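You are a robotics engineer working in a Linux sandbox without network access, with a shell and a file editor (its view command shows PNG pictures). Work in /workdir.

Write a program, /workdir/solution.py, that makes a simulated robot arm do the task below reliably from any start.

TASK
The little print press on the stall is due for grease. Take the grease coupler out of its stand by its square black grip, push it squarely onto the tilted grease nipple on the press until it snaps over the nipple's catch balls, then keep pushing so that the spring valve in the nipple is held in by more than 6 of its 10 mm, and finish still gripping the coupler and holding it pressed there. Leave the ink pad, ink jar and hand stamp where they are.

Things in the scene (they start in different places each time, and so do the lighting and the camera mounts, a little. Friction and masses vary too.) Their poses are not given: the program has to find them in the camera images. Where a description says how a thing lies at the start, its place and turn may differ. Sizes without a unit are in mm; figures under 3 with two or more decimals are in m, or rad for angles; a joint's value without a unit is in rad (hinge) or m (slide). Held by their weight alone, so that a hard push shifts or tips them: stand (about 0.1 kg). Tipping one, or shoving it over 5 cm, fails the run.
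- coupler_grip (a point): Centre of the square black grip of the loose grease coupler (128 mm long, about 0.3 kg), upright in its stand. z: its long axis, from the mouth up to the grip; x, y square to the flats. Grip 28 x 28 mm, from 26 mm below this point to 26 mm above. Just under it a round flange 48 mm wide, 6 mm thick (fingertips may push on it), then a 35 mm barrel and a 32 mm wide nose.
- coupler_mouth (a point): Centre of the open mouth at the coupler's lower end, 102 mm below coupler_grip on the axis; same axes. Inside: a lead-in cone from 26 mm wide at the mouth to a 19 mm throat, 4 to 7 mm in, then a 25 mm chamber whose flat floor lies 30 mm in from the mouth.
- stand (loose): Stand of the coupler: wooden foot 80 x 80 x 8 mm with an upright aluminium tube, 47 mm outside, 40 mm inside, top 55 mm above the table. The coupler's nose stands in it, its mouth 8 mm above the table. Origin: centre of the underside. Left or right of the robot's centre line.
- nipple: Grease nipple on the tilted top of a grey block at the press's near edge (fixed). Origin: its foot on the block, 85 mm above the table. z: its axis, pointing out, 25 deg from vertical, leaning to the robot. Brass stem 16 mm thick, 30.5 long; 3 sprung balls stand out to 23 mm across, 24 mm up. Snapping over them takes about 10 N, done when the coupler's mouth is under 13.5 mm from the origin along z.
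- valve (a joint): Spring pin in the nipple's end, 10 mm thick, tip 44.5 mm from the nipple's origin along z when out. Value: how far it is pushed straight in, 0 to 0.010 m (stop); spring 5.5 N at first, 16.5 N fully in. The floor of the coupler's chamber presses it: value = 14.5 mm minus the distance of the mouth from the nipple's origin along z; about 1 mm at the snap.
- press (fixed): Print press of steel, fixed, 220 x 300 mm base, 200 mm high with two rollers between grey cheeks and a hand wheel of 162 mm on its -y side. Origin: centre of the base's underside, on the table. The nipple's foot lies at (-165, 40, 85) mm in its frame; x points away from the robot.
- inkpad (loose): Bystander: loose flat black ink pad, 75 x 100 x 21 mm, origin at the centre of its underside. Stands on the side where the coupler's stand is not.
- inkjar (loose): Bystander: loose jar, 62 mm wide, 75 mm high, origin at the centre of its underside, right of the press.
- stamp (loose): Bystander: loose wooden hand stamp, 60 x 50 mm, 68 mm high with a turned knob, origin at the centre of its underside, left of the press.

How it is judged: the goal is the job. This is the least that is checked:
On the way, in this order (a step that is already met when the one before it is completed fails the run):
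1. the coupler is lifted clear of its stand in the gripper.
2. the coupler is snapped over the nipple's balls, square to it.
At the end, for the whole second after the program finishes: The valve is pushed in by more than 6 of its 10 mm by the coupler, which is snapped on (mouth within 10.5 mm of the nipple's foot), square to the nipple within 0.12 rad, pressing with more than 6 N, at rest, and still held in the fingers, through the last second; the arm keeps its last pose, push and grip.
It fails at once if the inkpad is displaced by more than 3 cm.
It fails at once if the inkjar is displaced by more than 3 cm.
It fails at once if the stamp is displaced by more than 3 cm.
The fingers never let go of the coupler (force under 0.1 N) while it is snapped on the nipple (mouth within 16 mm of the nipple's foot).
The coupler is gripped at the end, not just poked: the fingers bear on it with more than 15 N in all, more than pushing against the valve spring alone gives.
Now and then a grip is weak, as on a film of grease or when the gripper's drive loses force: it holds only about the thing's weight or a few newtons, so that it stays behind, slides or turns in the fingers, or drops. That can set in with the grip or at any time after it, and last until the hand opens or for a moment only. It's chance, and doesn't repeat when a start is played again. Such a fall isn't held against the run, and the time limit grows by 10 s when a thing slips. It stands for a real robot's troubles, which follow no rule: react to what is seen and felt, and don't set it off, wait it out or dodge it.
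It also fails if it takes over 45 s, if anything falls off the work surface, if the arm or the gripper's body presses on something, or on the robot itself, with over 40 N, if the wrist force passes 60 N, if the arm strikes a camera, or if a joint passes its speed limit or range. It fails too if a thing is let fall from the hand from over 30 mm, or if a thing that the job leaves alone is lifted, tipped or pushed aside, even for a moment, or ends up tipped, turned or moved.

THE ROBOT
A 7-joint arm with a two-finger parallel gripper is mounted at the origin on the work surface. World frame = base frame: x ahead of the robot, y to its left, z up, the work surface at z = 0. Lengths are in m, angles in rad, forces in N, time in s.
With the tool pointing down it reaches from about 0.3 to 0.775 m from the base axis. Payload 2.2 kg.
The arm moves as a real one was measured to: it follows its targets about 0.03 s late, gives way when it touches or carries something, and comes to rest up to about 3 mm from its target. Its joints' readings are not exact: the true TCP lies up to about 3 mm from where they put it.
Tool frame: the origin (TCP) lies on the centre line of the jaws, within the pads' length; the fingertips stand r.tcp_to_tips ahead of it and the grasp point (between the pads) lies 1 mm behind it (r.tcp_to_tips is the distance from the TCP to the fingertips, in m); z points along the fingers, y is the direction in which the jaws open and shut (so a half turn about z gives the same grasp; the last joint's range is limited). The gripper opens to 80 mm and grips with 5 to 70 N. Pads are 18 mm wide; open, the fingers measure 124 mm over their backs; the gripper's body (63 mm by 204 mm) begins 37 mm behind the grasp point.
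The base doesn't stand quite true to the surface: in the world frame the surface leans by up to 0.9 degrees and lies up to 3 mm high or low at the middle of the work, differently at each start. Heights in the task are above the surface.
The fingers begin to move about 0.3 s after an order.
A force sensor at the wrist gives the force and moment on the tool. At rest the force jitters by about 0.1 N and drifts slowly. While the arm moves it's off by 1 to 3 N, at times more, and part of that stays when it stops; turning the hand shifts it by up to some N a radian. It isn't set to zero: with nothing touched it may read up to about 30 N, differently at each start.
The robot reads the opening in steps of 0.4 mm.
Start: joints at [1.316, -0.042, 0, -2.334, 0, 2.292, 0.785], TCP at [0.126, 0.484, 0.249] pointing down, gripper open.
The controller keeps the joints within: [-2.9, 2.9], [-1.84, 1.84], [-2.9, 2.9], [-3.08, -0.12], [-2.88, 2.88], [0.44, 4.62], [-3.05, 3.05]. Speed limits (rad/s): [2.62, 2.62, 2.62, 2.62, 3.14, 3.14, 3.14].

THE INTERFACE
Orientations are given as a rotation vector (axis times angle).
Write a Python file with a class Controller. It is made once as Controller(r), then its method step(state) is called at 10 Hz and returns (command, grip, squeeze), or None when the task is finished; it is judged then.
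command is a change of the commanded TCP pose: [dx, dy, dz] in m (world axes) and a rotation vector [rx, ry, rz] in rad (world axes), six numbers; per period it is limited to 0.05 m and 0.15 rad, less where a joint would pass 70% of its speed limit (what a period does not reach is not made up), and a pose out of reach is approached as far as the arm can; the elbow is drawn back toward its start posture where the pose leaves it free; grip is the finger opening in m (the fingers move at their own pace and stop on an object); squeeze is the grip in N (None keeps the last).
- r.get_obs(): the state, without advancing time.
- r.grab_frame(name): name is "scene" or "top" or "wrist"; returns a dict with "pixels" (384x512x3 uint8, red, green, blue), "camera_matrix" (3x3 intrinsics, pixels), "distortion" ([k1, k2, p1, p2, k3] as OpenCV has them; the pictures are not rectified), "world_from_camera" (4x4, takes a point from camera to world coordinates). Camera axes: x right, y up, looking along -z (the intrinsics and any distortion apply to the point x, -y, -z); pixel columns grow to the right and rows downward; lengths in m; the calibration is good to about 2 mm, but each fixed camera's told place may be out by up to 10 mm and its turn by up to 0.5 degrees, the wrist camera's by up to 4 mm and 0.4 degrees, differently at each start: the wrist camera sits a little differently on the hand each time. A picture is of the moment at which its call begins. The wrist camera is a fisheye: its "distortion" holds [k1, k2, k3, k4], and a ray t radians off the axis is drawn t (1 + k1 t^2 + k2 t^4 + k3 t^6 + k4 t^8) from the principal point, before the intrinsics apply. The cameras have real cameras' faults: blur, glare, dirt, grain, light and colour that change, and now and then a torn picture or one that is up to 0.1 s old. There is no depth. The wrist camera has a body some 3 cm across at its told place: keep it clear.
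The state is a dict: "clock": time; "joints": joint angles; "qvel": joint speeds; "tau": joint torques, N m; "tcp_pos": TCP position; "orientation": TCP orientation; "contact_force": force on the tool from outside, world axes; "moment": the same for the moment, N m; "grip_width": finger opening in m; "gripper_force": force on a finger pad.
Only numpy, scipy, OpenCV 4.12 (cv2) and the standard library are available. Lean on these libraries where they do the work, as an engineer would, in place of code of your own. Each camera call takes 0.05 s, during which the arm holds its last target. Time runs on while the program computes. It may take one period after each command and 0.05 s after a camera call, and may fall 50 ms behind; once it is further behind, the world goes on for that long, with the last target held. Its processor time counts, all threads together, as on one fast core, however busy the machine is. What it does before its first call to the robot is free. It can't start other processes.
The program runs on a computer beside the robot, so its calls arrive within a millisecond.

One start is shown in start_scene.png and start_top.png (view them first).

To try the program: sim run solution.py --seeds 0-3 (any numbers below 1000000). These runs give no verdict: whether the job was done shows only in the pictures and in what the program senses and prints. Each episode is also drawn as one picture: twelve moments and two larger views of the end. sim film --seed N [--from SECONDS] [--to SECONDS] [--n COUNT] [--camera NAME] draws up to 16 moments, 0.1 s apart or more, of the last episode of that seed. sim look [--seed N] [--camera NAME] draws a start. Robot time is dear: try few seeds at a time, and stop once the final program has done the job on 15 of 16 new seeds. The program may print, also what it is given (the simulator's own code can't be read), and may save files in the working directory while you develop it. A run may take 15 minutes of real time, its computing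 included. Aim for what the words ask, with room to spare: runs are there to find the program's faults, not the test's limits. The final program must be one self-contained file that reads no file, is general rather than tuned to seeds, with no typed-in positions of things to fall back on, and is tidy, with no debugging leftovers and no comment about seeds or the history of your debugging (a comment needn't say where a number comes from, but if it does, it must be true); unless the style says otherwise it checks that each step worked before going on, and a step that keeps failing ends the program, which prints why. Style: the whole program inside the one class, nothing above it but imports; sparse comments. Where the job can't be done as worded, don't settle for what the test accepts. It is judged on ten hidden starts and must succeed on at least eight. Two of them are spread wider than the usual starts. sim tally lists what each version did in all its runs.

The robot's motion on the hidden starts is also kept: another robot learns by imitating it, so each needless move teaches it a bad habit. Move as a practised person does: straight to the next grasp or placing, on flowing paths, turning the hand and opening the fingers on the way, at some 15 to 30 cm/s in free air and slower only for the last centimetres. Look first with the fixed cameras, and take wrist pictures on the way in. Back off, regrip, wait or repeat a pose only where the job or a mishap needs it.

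View /workdir/start_scene.png

View /workdir/start_top.png

```bash
cd /workdir; ls -la; sim --help; sim run --help; sim look --help; sim film --help; nproc; python3 -c "import cv2,scipy;print(cv2.__version__,scipy.__version__)"; python3 -c "import matplotlib"
```

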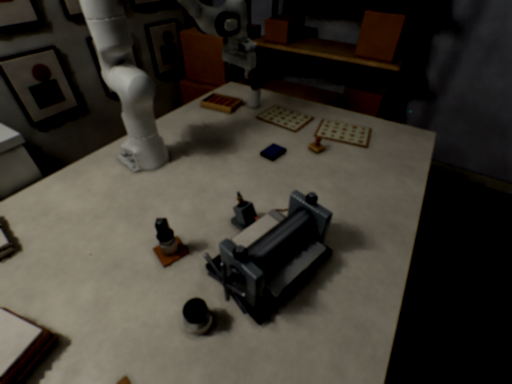

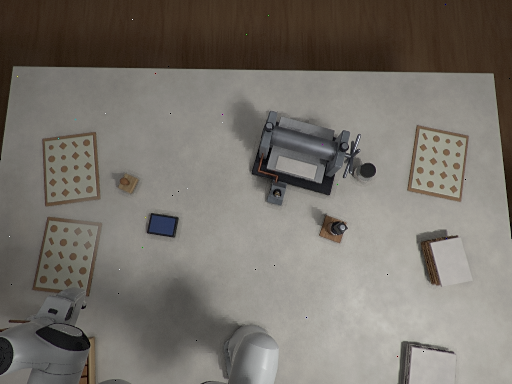

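```text
total 436
drwxr-xr-x  3 agent agent   4096 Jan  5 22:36 .
drwxr-xr-x 23 root  root    4096 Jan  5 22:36 ..
drwxr-xr-x  2 agent agent   4096 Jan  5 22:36 pics
-rw-r--r--  1 agent agent 194655 Jan  1  1970 start_scene.png
-rw-r--r--  1 agent agent 236552 Jan  1  1970 start_top.png
usage: sim [-h] {run,look,film,tally} ...

positional arguments:
  {run,look,film,tally}

options:
  -h, --help            show this help message and exit
usage: sim run [-h] [--seeds SEEDS] [--film] program

positional arguments:
  program

options:
  -h, --help     show this help message and exit
  --seeds SEEDS
  --film
usage: sim look [-h] [--seed SEED] [--camera CAMERA]

options:
  -h, --help       show this help message and exit
  --seed SEED
  --camera CAMERA
usage: sim film [-h] [--seed SEED] [--from START] [--to STOP] [--n N]
                [--camera CAMERA]

options:
  -h, --help       show this help message and exit
  --seed SEED
  --from START
  --to STOP
  --n N
  --camera CAMERA
4
4.12.0 1.16.1
Traceback (most recent call last):
  File "<string>", line 1, in <module>
    import matplotlib
ModuleNotFoundError: No module named 'matplotlib'
```

```bash
cd /workdir; mkdir -p data; cat > cap.py <<'E'
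import numpy as np, pickle, time, os
class Controller:
    def __init__(s,r): s.r=r
    def step(s,st):
        d={'st':st,'tips':s.r.tcp_to_tips}
        for n in ['top','scene','wrist']:
            d[n]=[s.r.grab_frame(n) for i in range(3)]
        k=len([f for f in os.listdir('data') if f.startswith('s')])
        pickle.dump(d,open('data/s%02d.pkl'%k,'wb'))
        np.set_printoptions(precision=4,suppress=True)
        print(k)
        if k==0:
            print(st,s.r.tcp_to_tips)
            for n in ['top','scene','wrist']:
                print(n,{a:b for a,b in d[n][0].items() if a!='pixels'})
        return None
E
for i in 0 1 2 3 4 5 6 7; do sim run cap.py --seeds $i; done; ls data pics
```

```text
seed 0: ran (1.75 s)
  peaks (forces smoothed over 0.04 s; joint_speed as a share of its limit): {'wrist_N': 0.04, 'joint_speed': 0.0}
  printed:
    0
    {'clock': 0.0, 'joints': array([ 1.3157, -0.0425,  0.0001, -2.3366,  0.    ,  2.2922,  0.7854]), 'qvel': array([-0.0022, -0.0011, -0.0018, -0.0005,  0.0008,  0.0033,  0.0005]), 'tau': array([  0.0113, -27.2973,  -0.0296,  21.6637,   0.4626,   2.5831,
             0.0844]), 'tcp_pos': array([0.1259, 0.4829, 0.2486]), 'orientation': array([ 2.485 ,  1.9203, -0.0023]), 'contact_force': array([ 2.3978,  4.5977, -7.7005]), 'moment': array([ 0.1168, -0.1479, -0.0547]), 'gripper_force': 0.0, 'grip_width': 0.08058} 0.008
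    top {'camera_matrix': array([[330.3147,   0.    , 255.5   ],
           [  0.    , 330.3147, 191.5   ],
           [  0.    ,   0.    ,   1.    ]]), 'distortion': array([-0.,  0.,  0.,  0.,  0.]), 'world_from_camera': array([[-0.0101,  0.9847, -0.1737,  0.3351],
           [-0.9999, -0.0112, -0.005 , -0.0197],
           [-0.0069,  0.1736,  0.9848,  1.2191],
           [ 0.    ,  0.    ,  0.    ,  1.    ]])}
    scene {'camera_matrix': array([[265.8286,   0.    , 259.6143],
           [  0.    , 265.8286, 192.6429],
           [  0.    ,   0.    ,   1.    ]]), 'distortion': array([-0.0238,  0.    ,  0.    ,  0.    ,  0.    ]), 'world_from_camera': array([[ 0.8608, -0.348 ,  0.3714,  0.8513],
           [ 0.5089,  0.5826, -0.6337, -0.5675],
           [ 0.0042,  0.7345,  0.6786,  0.6988],
           [ 0.    ,  0.    ,  0.    ,  1.    ]])}
    wrist {'camera_matrix': array([[122.  ,   0.  , 256.3 ],
           [  0.  , 121.76, 189.62],
           [  0.  ,   0.  ,   1.  ]]), 'distortion': array([ 0.1013, -0.0175,  0.    ,  0.    ]), 'world_from_camera': array([[ 0.9678,  0.2394,  0.0784,  0.1194],
           [-0.2519,  0.9196,  0.3014,  0.552 ],
           [ 0.0001, -0.3114,  0.9503,  0.3326],
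           [ 0.    ,  0.    ,  0.    ,  1.    ]])}
1 run
seed 1: ran (1.75 s)
  peaks (forces smoothed over 0.04 s; joint_speed as a share of its limit): {'wrist_N': 0.04, 'joint_speed': 0.0}
  printed:
    1
1 run
seed 2: ran (1.75 s)
  peaks (forces smoothed over 0.04 s; joint_speed as a share of its limit): {'wrist_N': 0.02, 'joint_speed': 0.0}
  printed:
    2
1 run
seed 3: ran (1.75 s)
  peaks (forces smoothed over 0.04 s; joint_speed as a share of its limit): {'wrist_N': 0.03, 'joint_speed': 0.0}
  printed:
    3
1 run
seed 4: ran (1.75 s)
  peaks (forces smoothed over 0.04 s; joint_speed as a share of its limit): {'wrist_N': 0.04, 'joint_speed': 0.0}
  printed:
    4
1 run
seed 5: ran (1.75 s)
  peaks (forces smoothed over 0.04 s; joint_speed as a share of its limit): {'wrist_N': 0.03, 'joint_speed': 0.0}
  printed:
    5
1 run
seed 6: ran (1.75 s)
  peaks (forces smoothed over 0.04 s; joint_speed as a share of its limit): {'wrist_N': 0.04, 'joint_speed': 0.0}
  printed:
    6
1 run
seed 7: ran (1.75 s)
  peaks (forces smoothed over 0.04 s; joint_speed as a share of its limit): {'wrist_N': 0.03, 'joint_speed': 0.0}
  printed:
    7
1 run
data:
s00.pkl
s01.pkl
s02.pkl
s03.pkl
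s04.pkl
s05.pkl
s06.pkl
s07.pkl

pics:
```

```bash
cd /workdir; cat > v.py <<'E'
import pickle,cv2,numpy as np
np.set_printoptions(precision=4,suppress=True)
D=[pickle.load(open('data/s%02d.pkl'%k,'rb')) for k in range(8)]
for n in ['top','scene','wrist']:
    im=[d[n][0]['pixels'][...,::-1] for d in D]
    im.append(im[0]*0)
    cv2.imwrite('pics/all_%s.png'%n,np.vstack([np.hstack(im[i:i+3]) for i in (0,3,6)]))
    for d in D: f=d[n][0];print(n,f['world_from_camera'][:3,3],f['world_from_camera'][:3,2],f['camera_matrix'][0,0],f['distortion'])
E
python3 v.py
```

View /workdir/pics/all_top.png

View /workdir/pics/all_scene.png

View /workdir/pics/all_wrist.png

```text
top [ 0.3351 -0.0197  1.2191] [-0.1737 -0.005   0.9848] 330.31466666666665 [-0.  0.  0.  0.  0.]
top [0.3268 0.0033 1.2374] [-0.1694 -0.0013  0.9855] 330.31466666666665 [-0.  0.  0.  0.  0.]
top [0.3229 0.0039 1.2454] [-0.1815  0.014   0.9833] 330.31466666666665 [-0.  0.  0.  0.  0.]
top [ 0.3213 -0.0043  1.239 ] [-0.1627 -0.0122  0.9866] 330.31466666666665 [-0.  0.  0.  0.  0.]
top [ 0.3257 -0.0074  1.2391] [-0.1764 -0.0153  0.9842] 330.31466666666665 [-0.  0.  0.  0.  0.]
top [ 0.3256 -0.0036  1.2235] [-0.1697  0.0066  0.9855] 330.31466666666665 [-0.  0.  0.  0.  0.]
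top [ 0.3635 -0.016   1.2335] [-0.149  -0.0012  0.9888] 330.31466666666665 [-0.  0.  0.  0.  0.]
top [ 0.3009 -0.0235  1.2185] [-0.1977 -0.0295  0.9798] 330.31466666666665 [-0.  0.  0.  0.  0.]
scene [ 0.8513 -0.5675  0.6988] [ 0.3714 -0.6337  0.6786] 265.8285714285714 [-0.0238  0.      0.      0.      0.    ]
scene [ 0.8643 -0.5836  0.6565] [ 0.3841 -0.6607  0.6449] 265.8285714285714 [-0.0238  0.      0.      0.      0.    ]
scene [ 0.8668 -0.5579  0.6764] [ 0.3844 -0.624   0.6803] 265.8285714285714 [-0.0238  0.      0.      0.      0.    ]
scene [ 0.8595 -0.5697  0.6846] [ 0.3707 -0.6254  0.6866] 265.8285714285714 [-0.0238  0.      0.      0.      0.    ]
scene [ 0.872  -0.5412  0.6892] [ 0.4125 -0.6256  0.6621] 265.8285714285714 [-0.0238  0.      0.      0.      0.    ]
scene [ 0.8597 -0.5808  0.6783] [ 0.3662 -0.6517  0.6642] 265.8285714285714 [-0.0238  0.      0.      0.      0.    ]
scene [ 0.8614 -0.5676  0.6907] [ 0.3778 -0.6441  0.6651] 265.8285714285714 [-0.0238  0.      0.      0.      0.    ]
scene [ 0.8378 -0.5818  0.6572] [ 0.3602 -0.6599  0.6594] 265.8285714285714 [-0.0238  0.      0.      0.      0.    ]
wrist [0.1194 0.552  0.3326] [0.0784 0.3014 0.9503] 122.0 [ 0.1013 -0.0175  0.      0.    ]
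wrist [0.1194 0.552  0.3326] [0.0784 0.3014 0.9503] 122.0 [ 0.1013 -0.0175  0.      0.    ]
wrist [0.1194 0.552  0.3326] [0.0784 0.3014 0.9503] 122.0 [ 0.1013 -0.0175  0.      0.    ]
wrist [0.1195 0.552  0.3326] [0.0784 0.3014 0.9503] 122.0 [ 0.1013 -0.0175  0.      0.    ]
wrist [0.1194 0.552  0.3326] [0.0784 0.3014 0.9503] 122.0 [ 0.1013 -0.0175  0.      0.    ]
wrist [0.1194 0.552  0.3326] [0.0784 0.3014 0.9503] 122.0 [ 0.1013 -0.0175  0.      0.    ]
wrist [0.1194 0.552  0.3326] [0.0784 0.3014 0.9503] 122.0 [ 0.1013 -0.0175  0.      0.    ]
wrist [0.1194 0.552  0.3326] [0.0784 0.3014 0.9503] 122.0 [ 0.1013 -0.0175  0.      0.    ]
```

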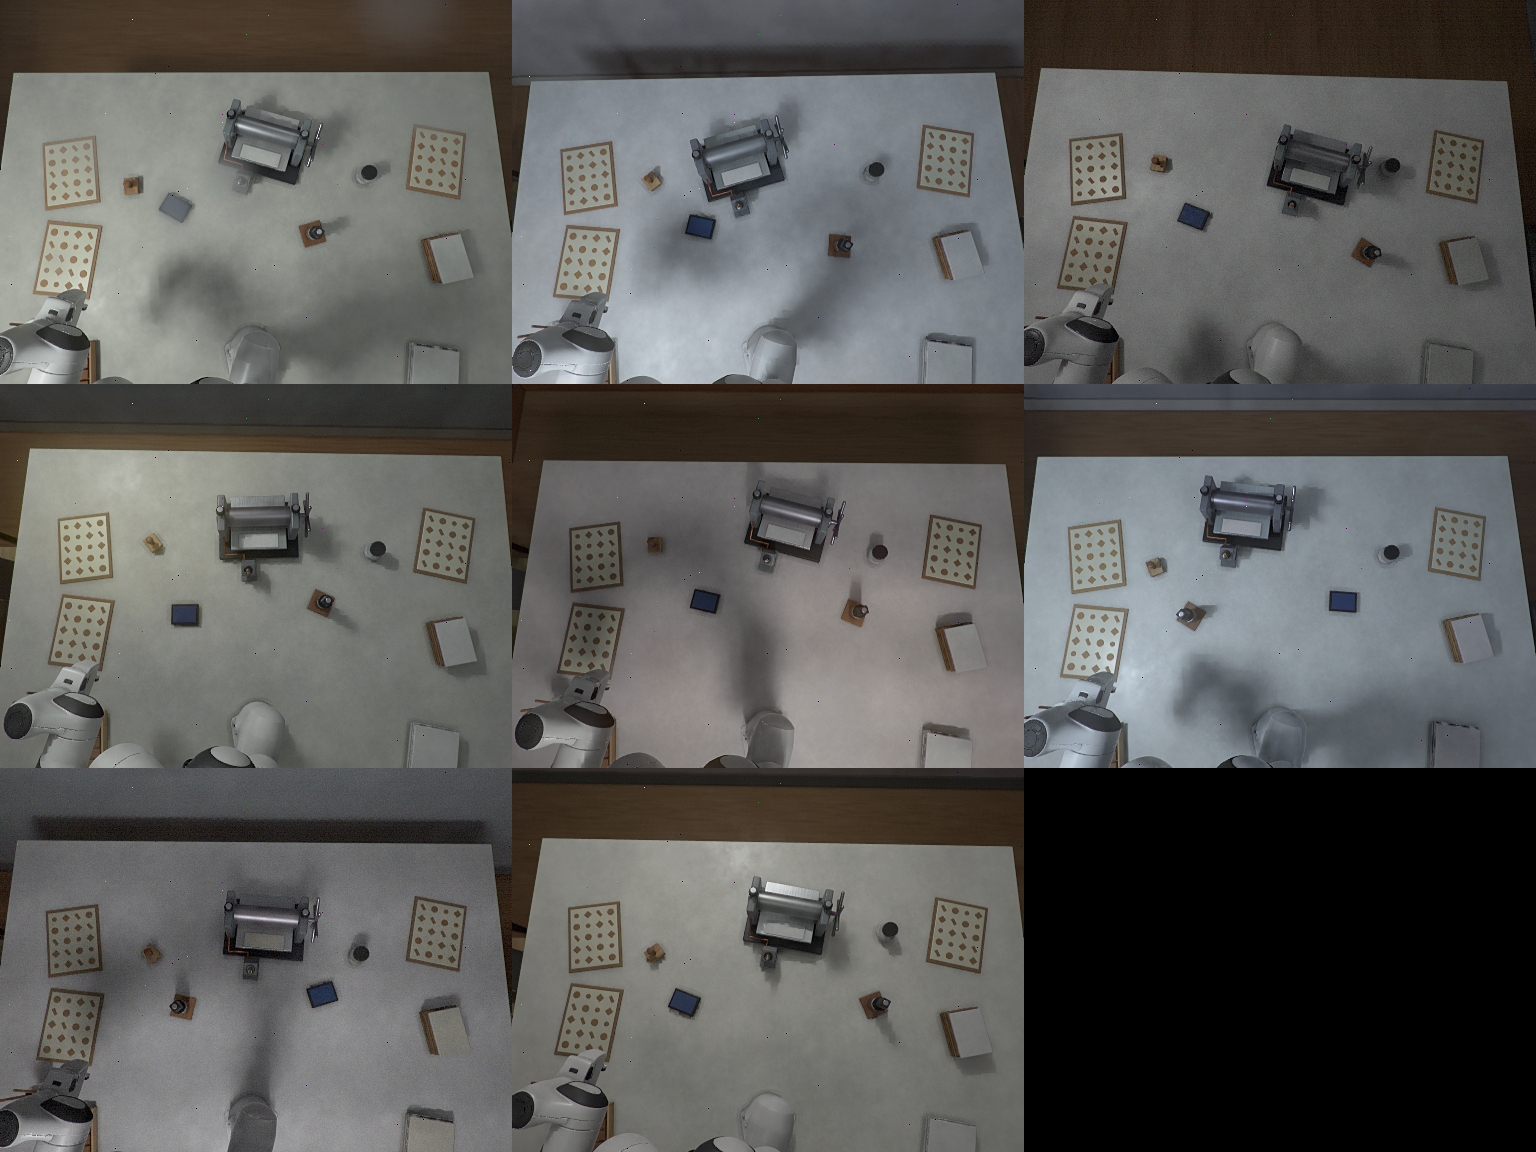

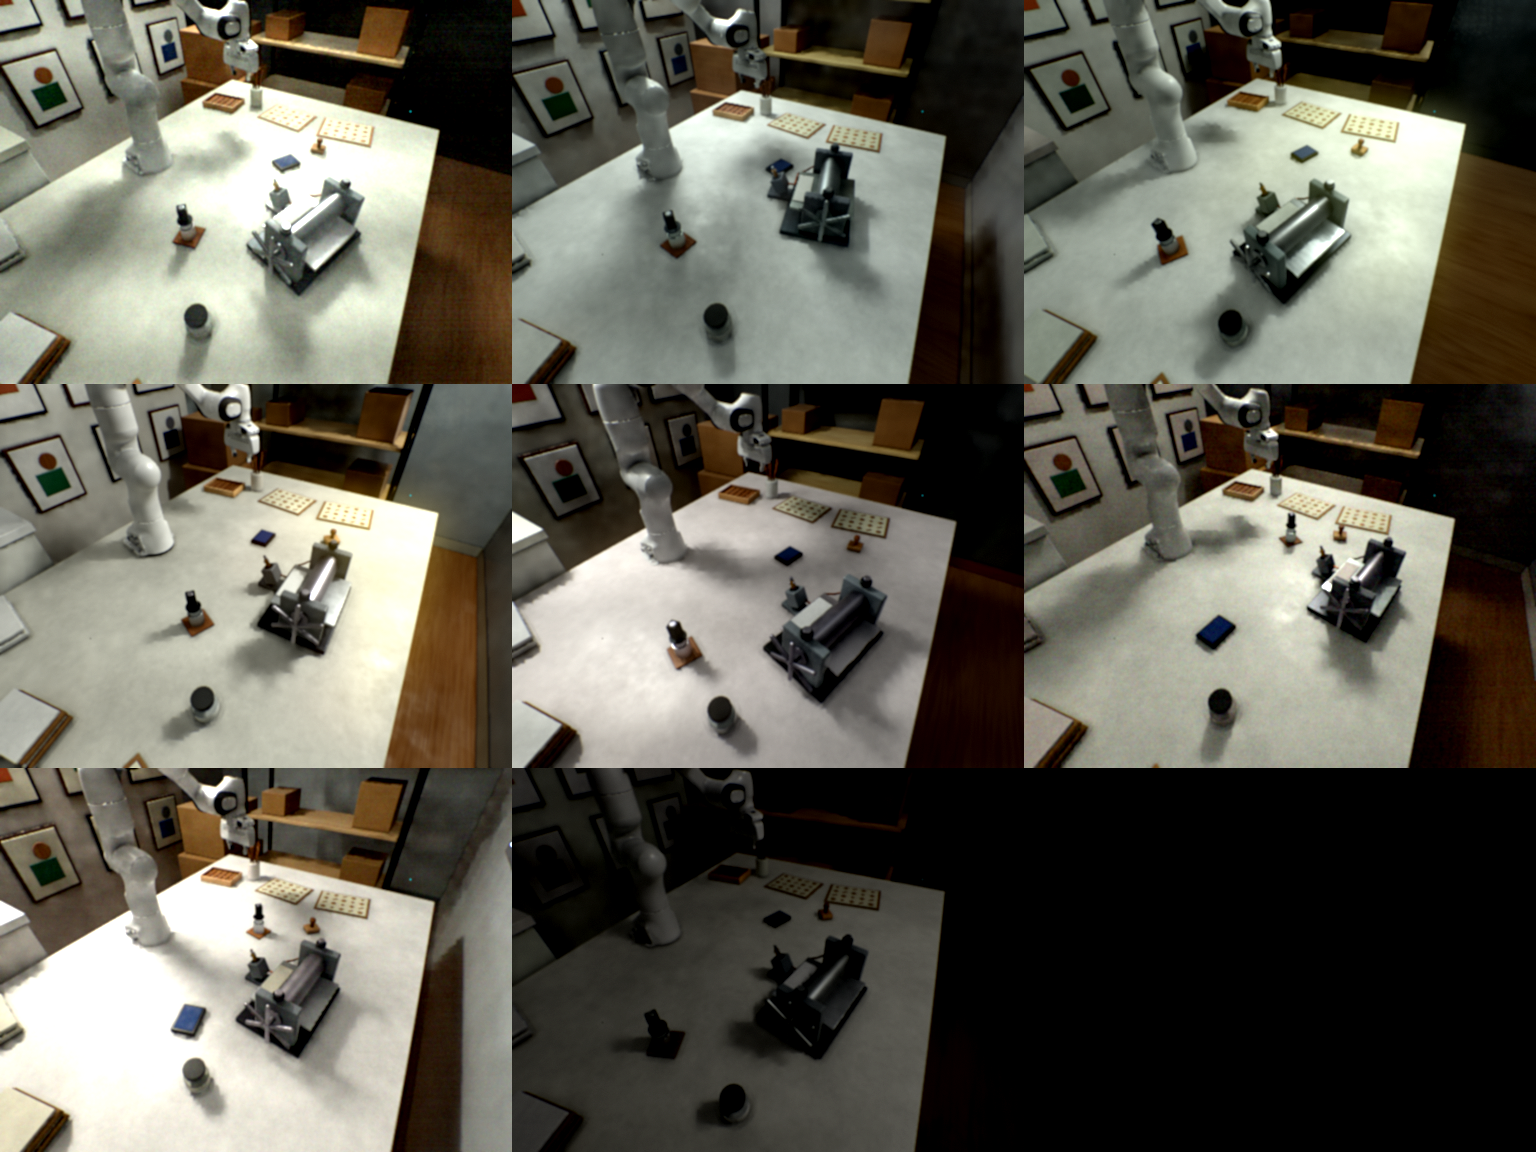

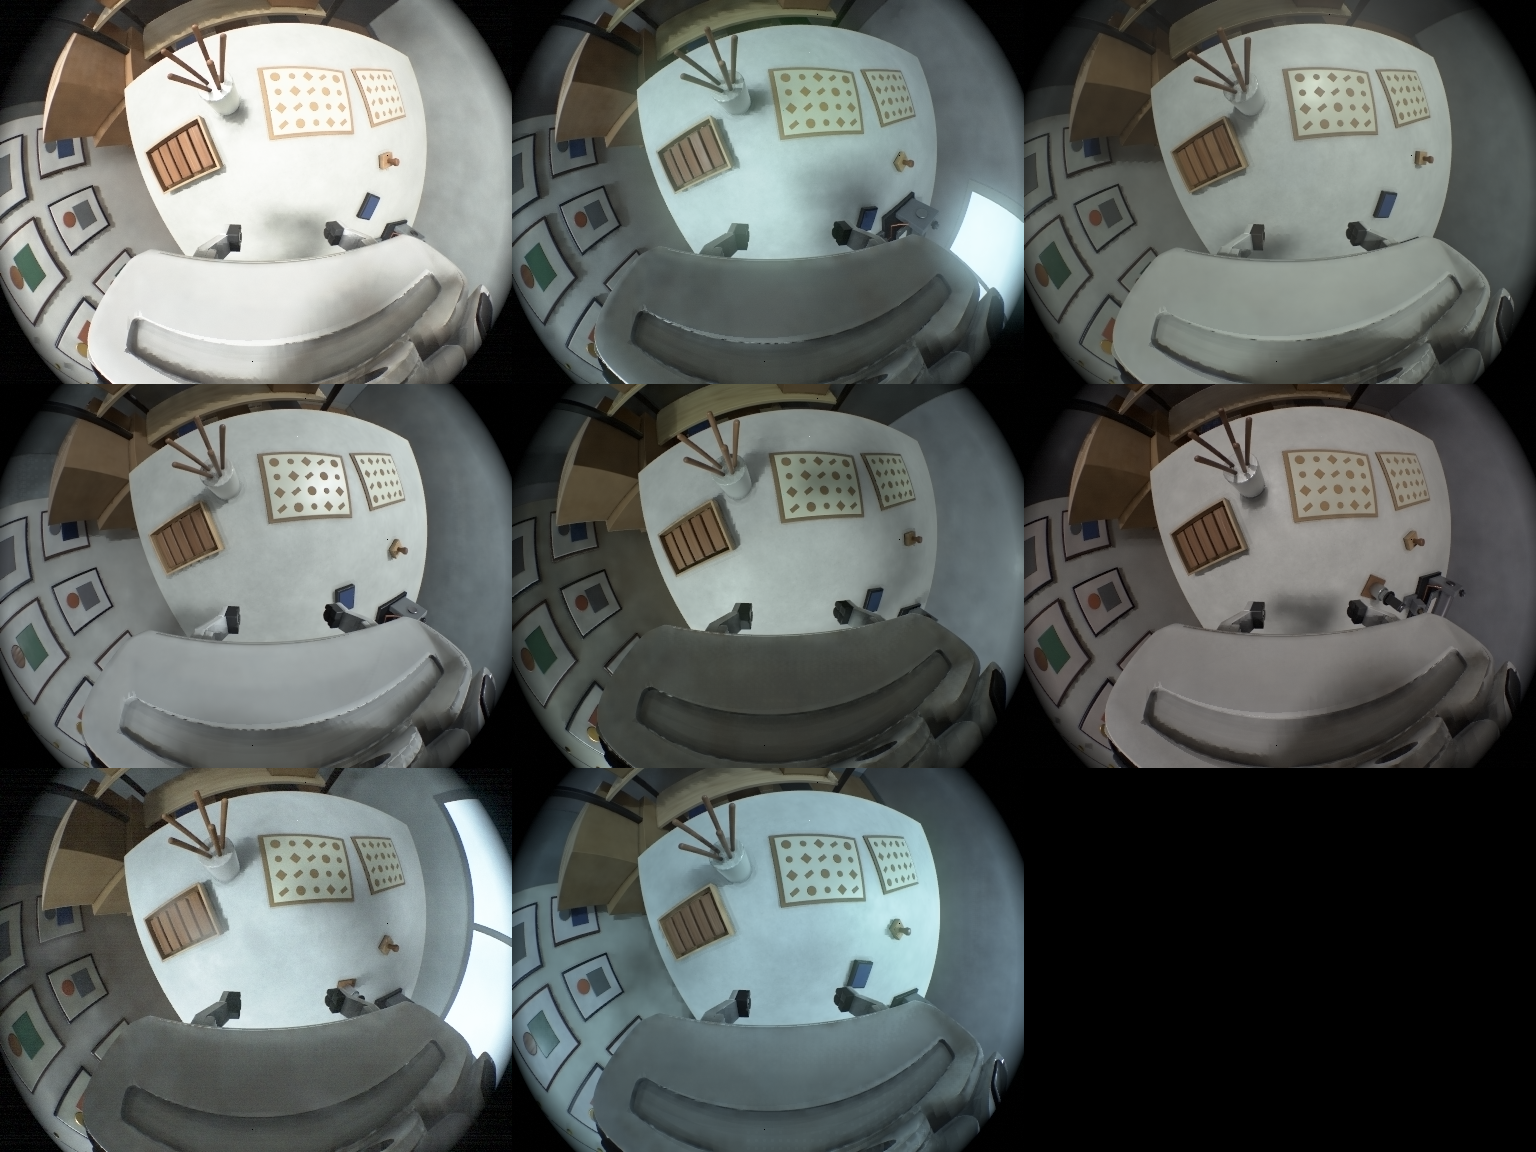

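```bash
cd /workdir; cat > v.py <<'E'
import pickle,cv2,numpy as np
D=[pickle.load(open('data/s%02d.pkl'%k,'rb')) for k in range(8)]
def ortho(f,z,res=.001):
    X,Y=np.meshgrid(np.arange(.95,.25,-res),np.arange(.42,-.42,-res),indexing='ij')
    P=np.stack([X,Y,X*0+z],-1);T=f['world_from_camera']
    c=(P-T[:3,3])@T[:3,:3]*[1,-1,-1];K=f['camera_matrix']
    u=(c[...,0]/c[...,2]*K[0,0]+K[0,2]).astype('f');v=(c[...,1]/c[...,2]*K[1,1]+K[1,2]).astype('f')
    return cv2.remap(f['pixels'][...,::-1].copy(),u,v,cv2.INTER_CUBIC)
im=[cv2.convertScaleAbs(ortho(d['top'][0],.01),alpha=1.5) for d in D]
cv2.imwrite('pics/a.png',np.vstack([np.hstack(im[0:2]),np.hstack(im[2:4])]))
cv2.imwrite('pics/b.png',np.vstack([np.hstack(im[4:6]),np.hstack(im[6:8])]))
E
python3 v.py; sim look --seed 3; sim look --seed 3 --camera foo
```

View /workdir/pics/a.png

View /workdir/pics/b.png

```text
picture: /workdir/pics/look_1.png
refused: cameras: scene, top, wrist
```

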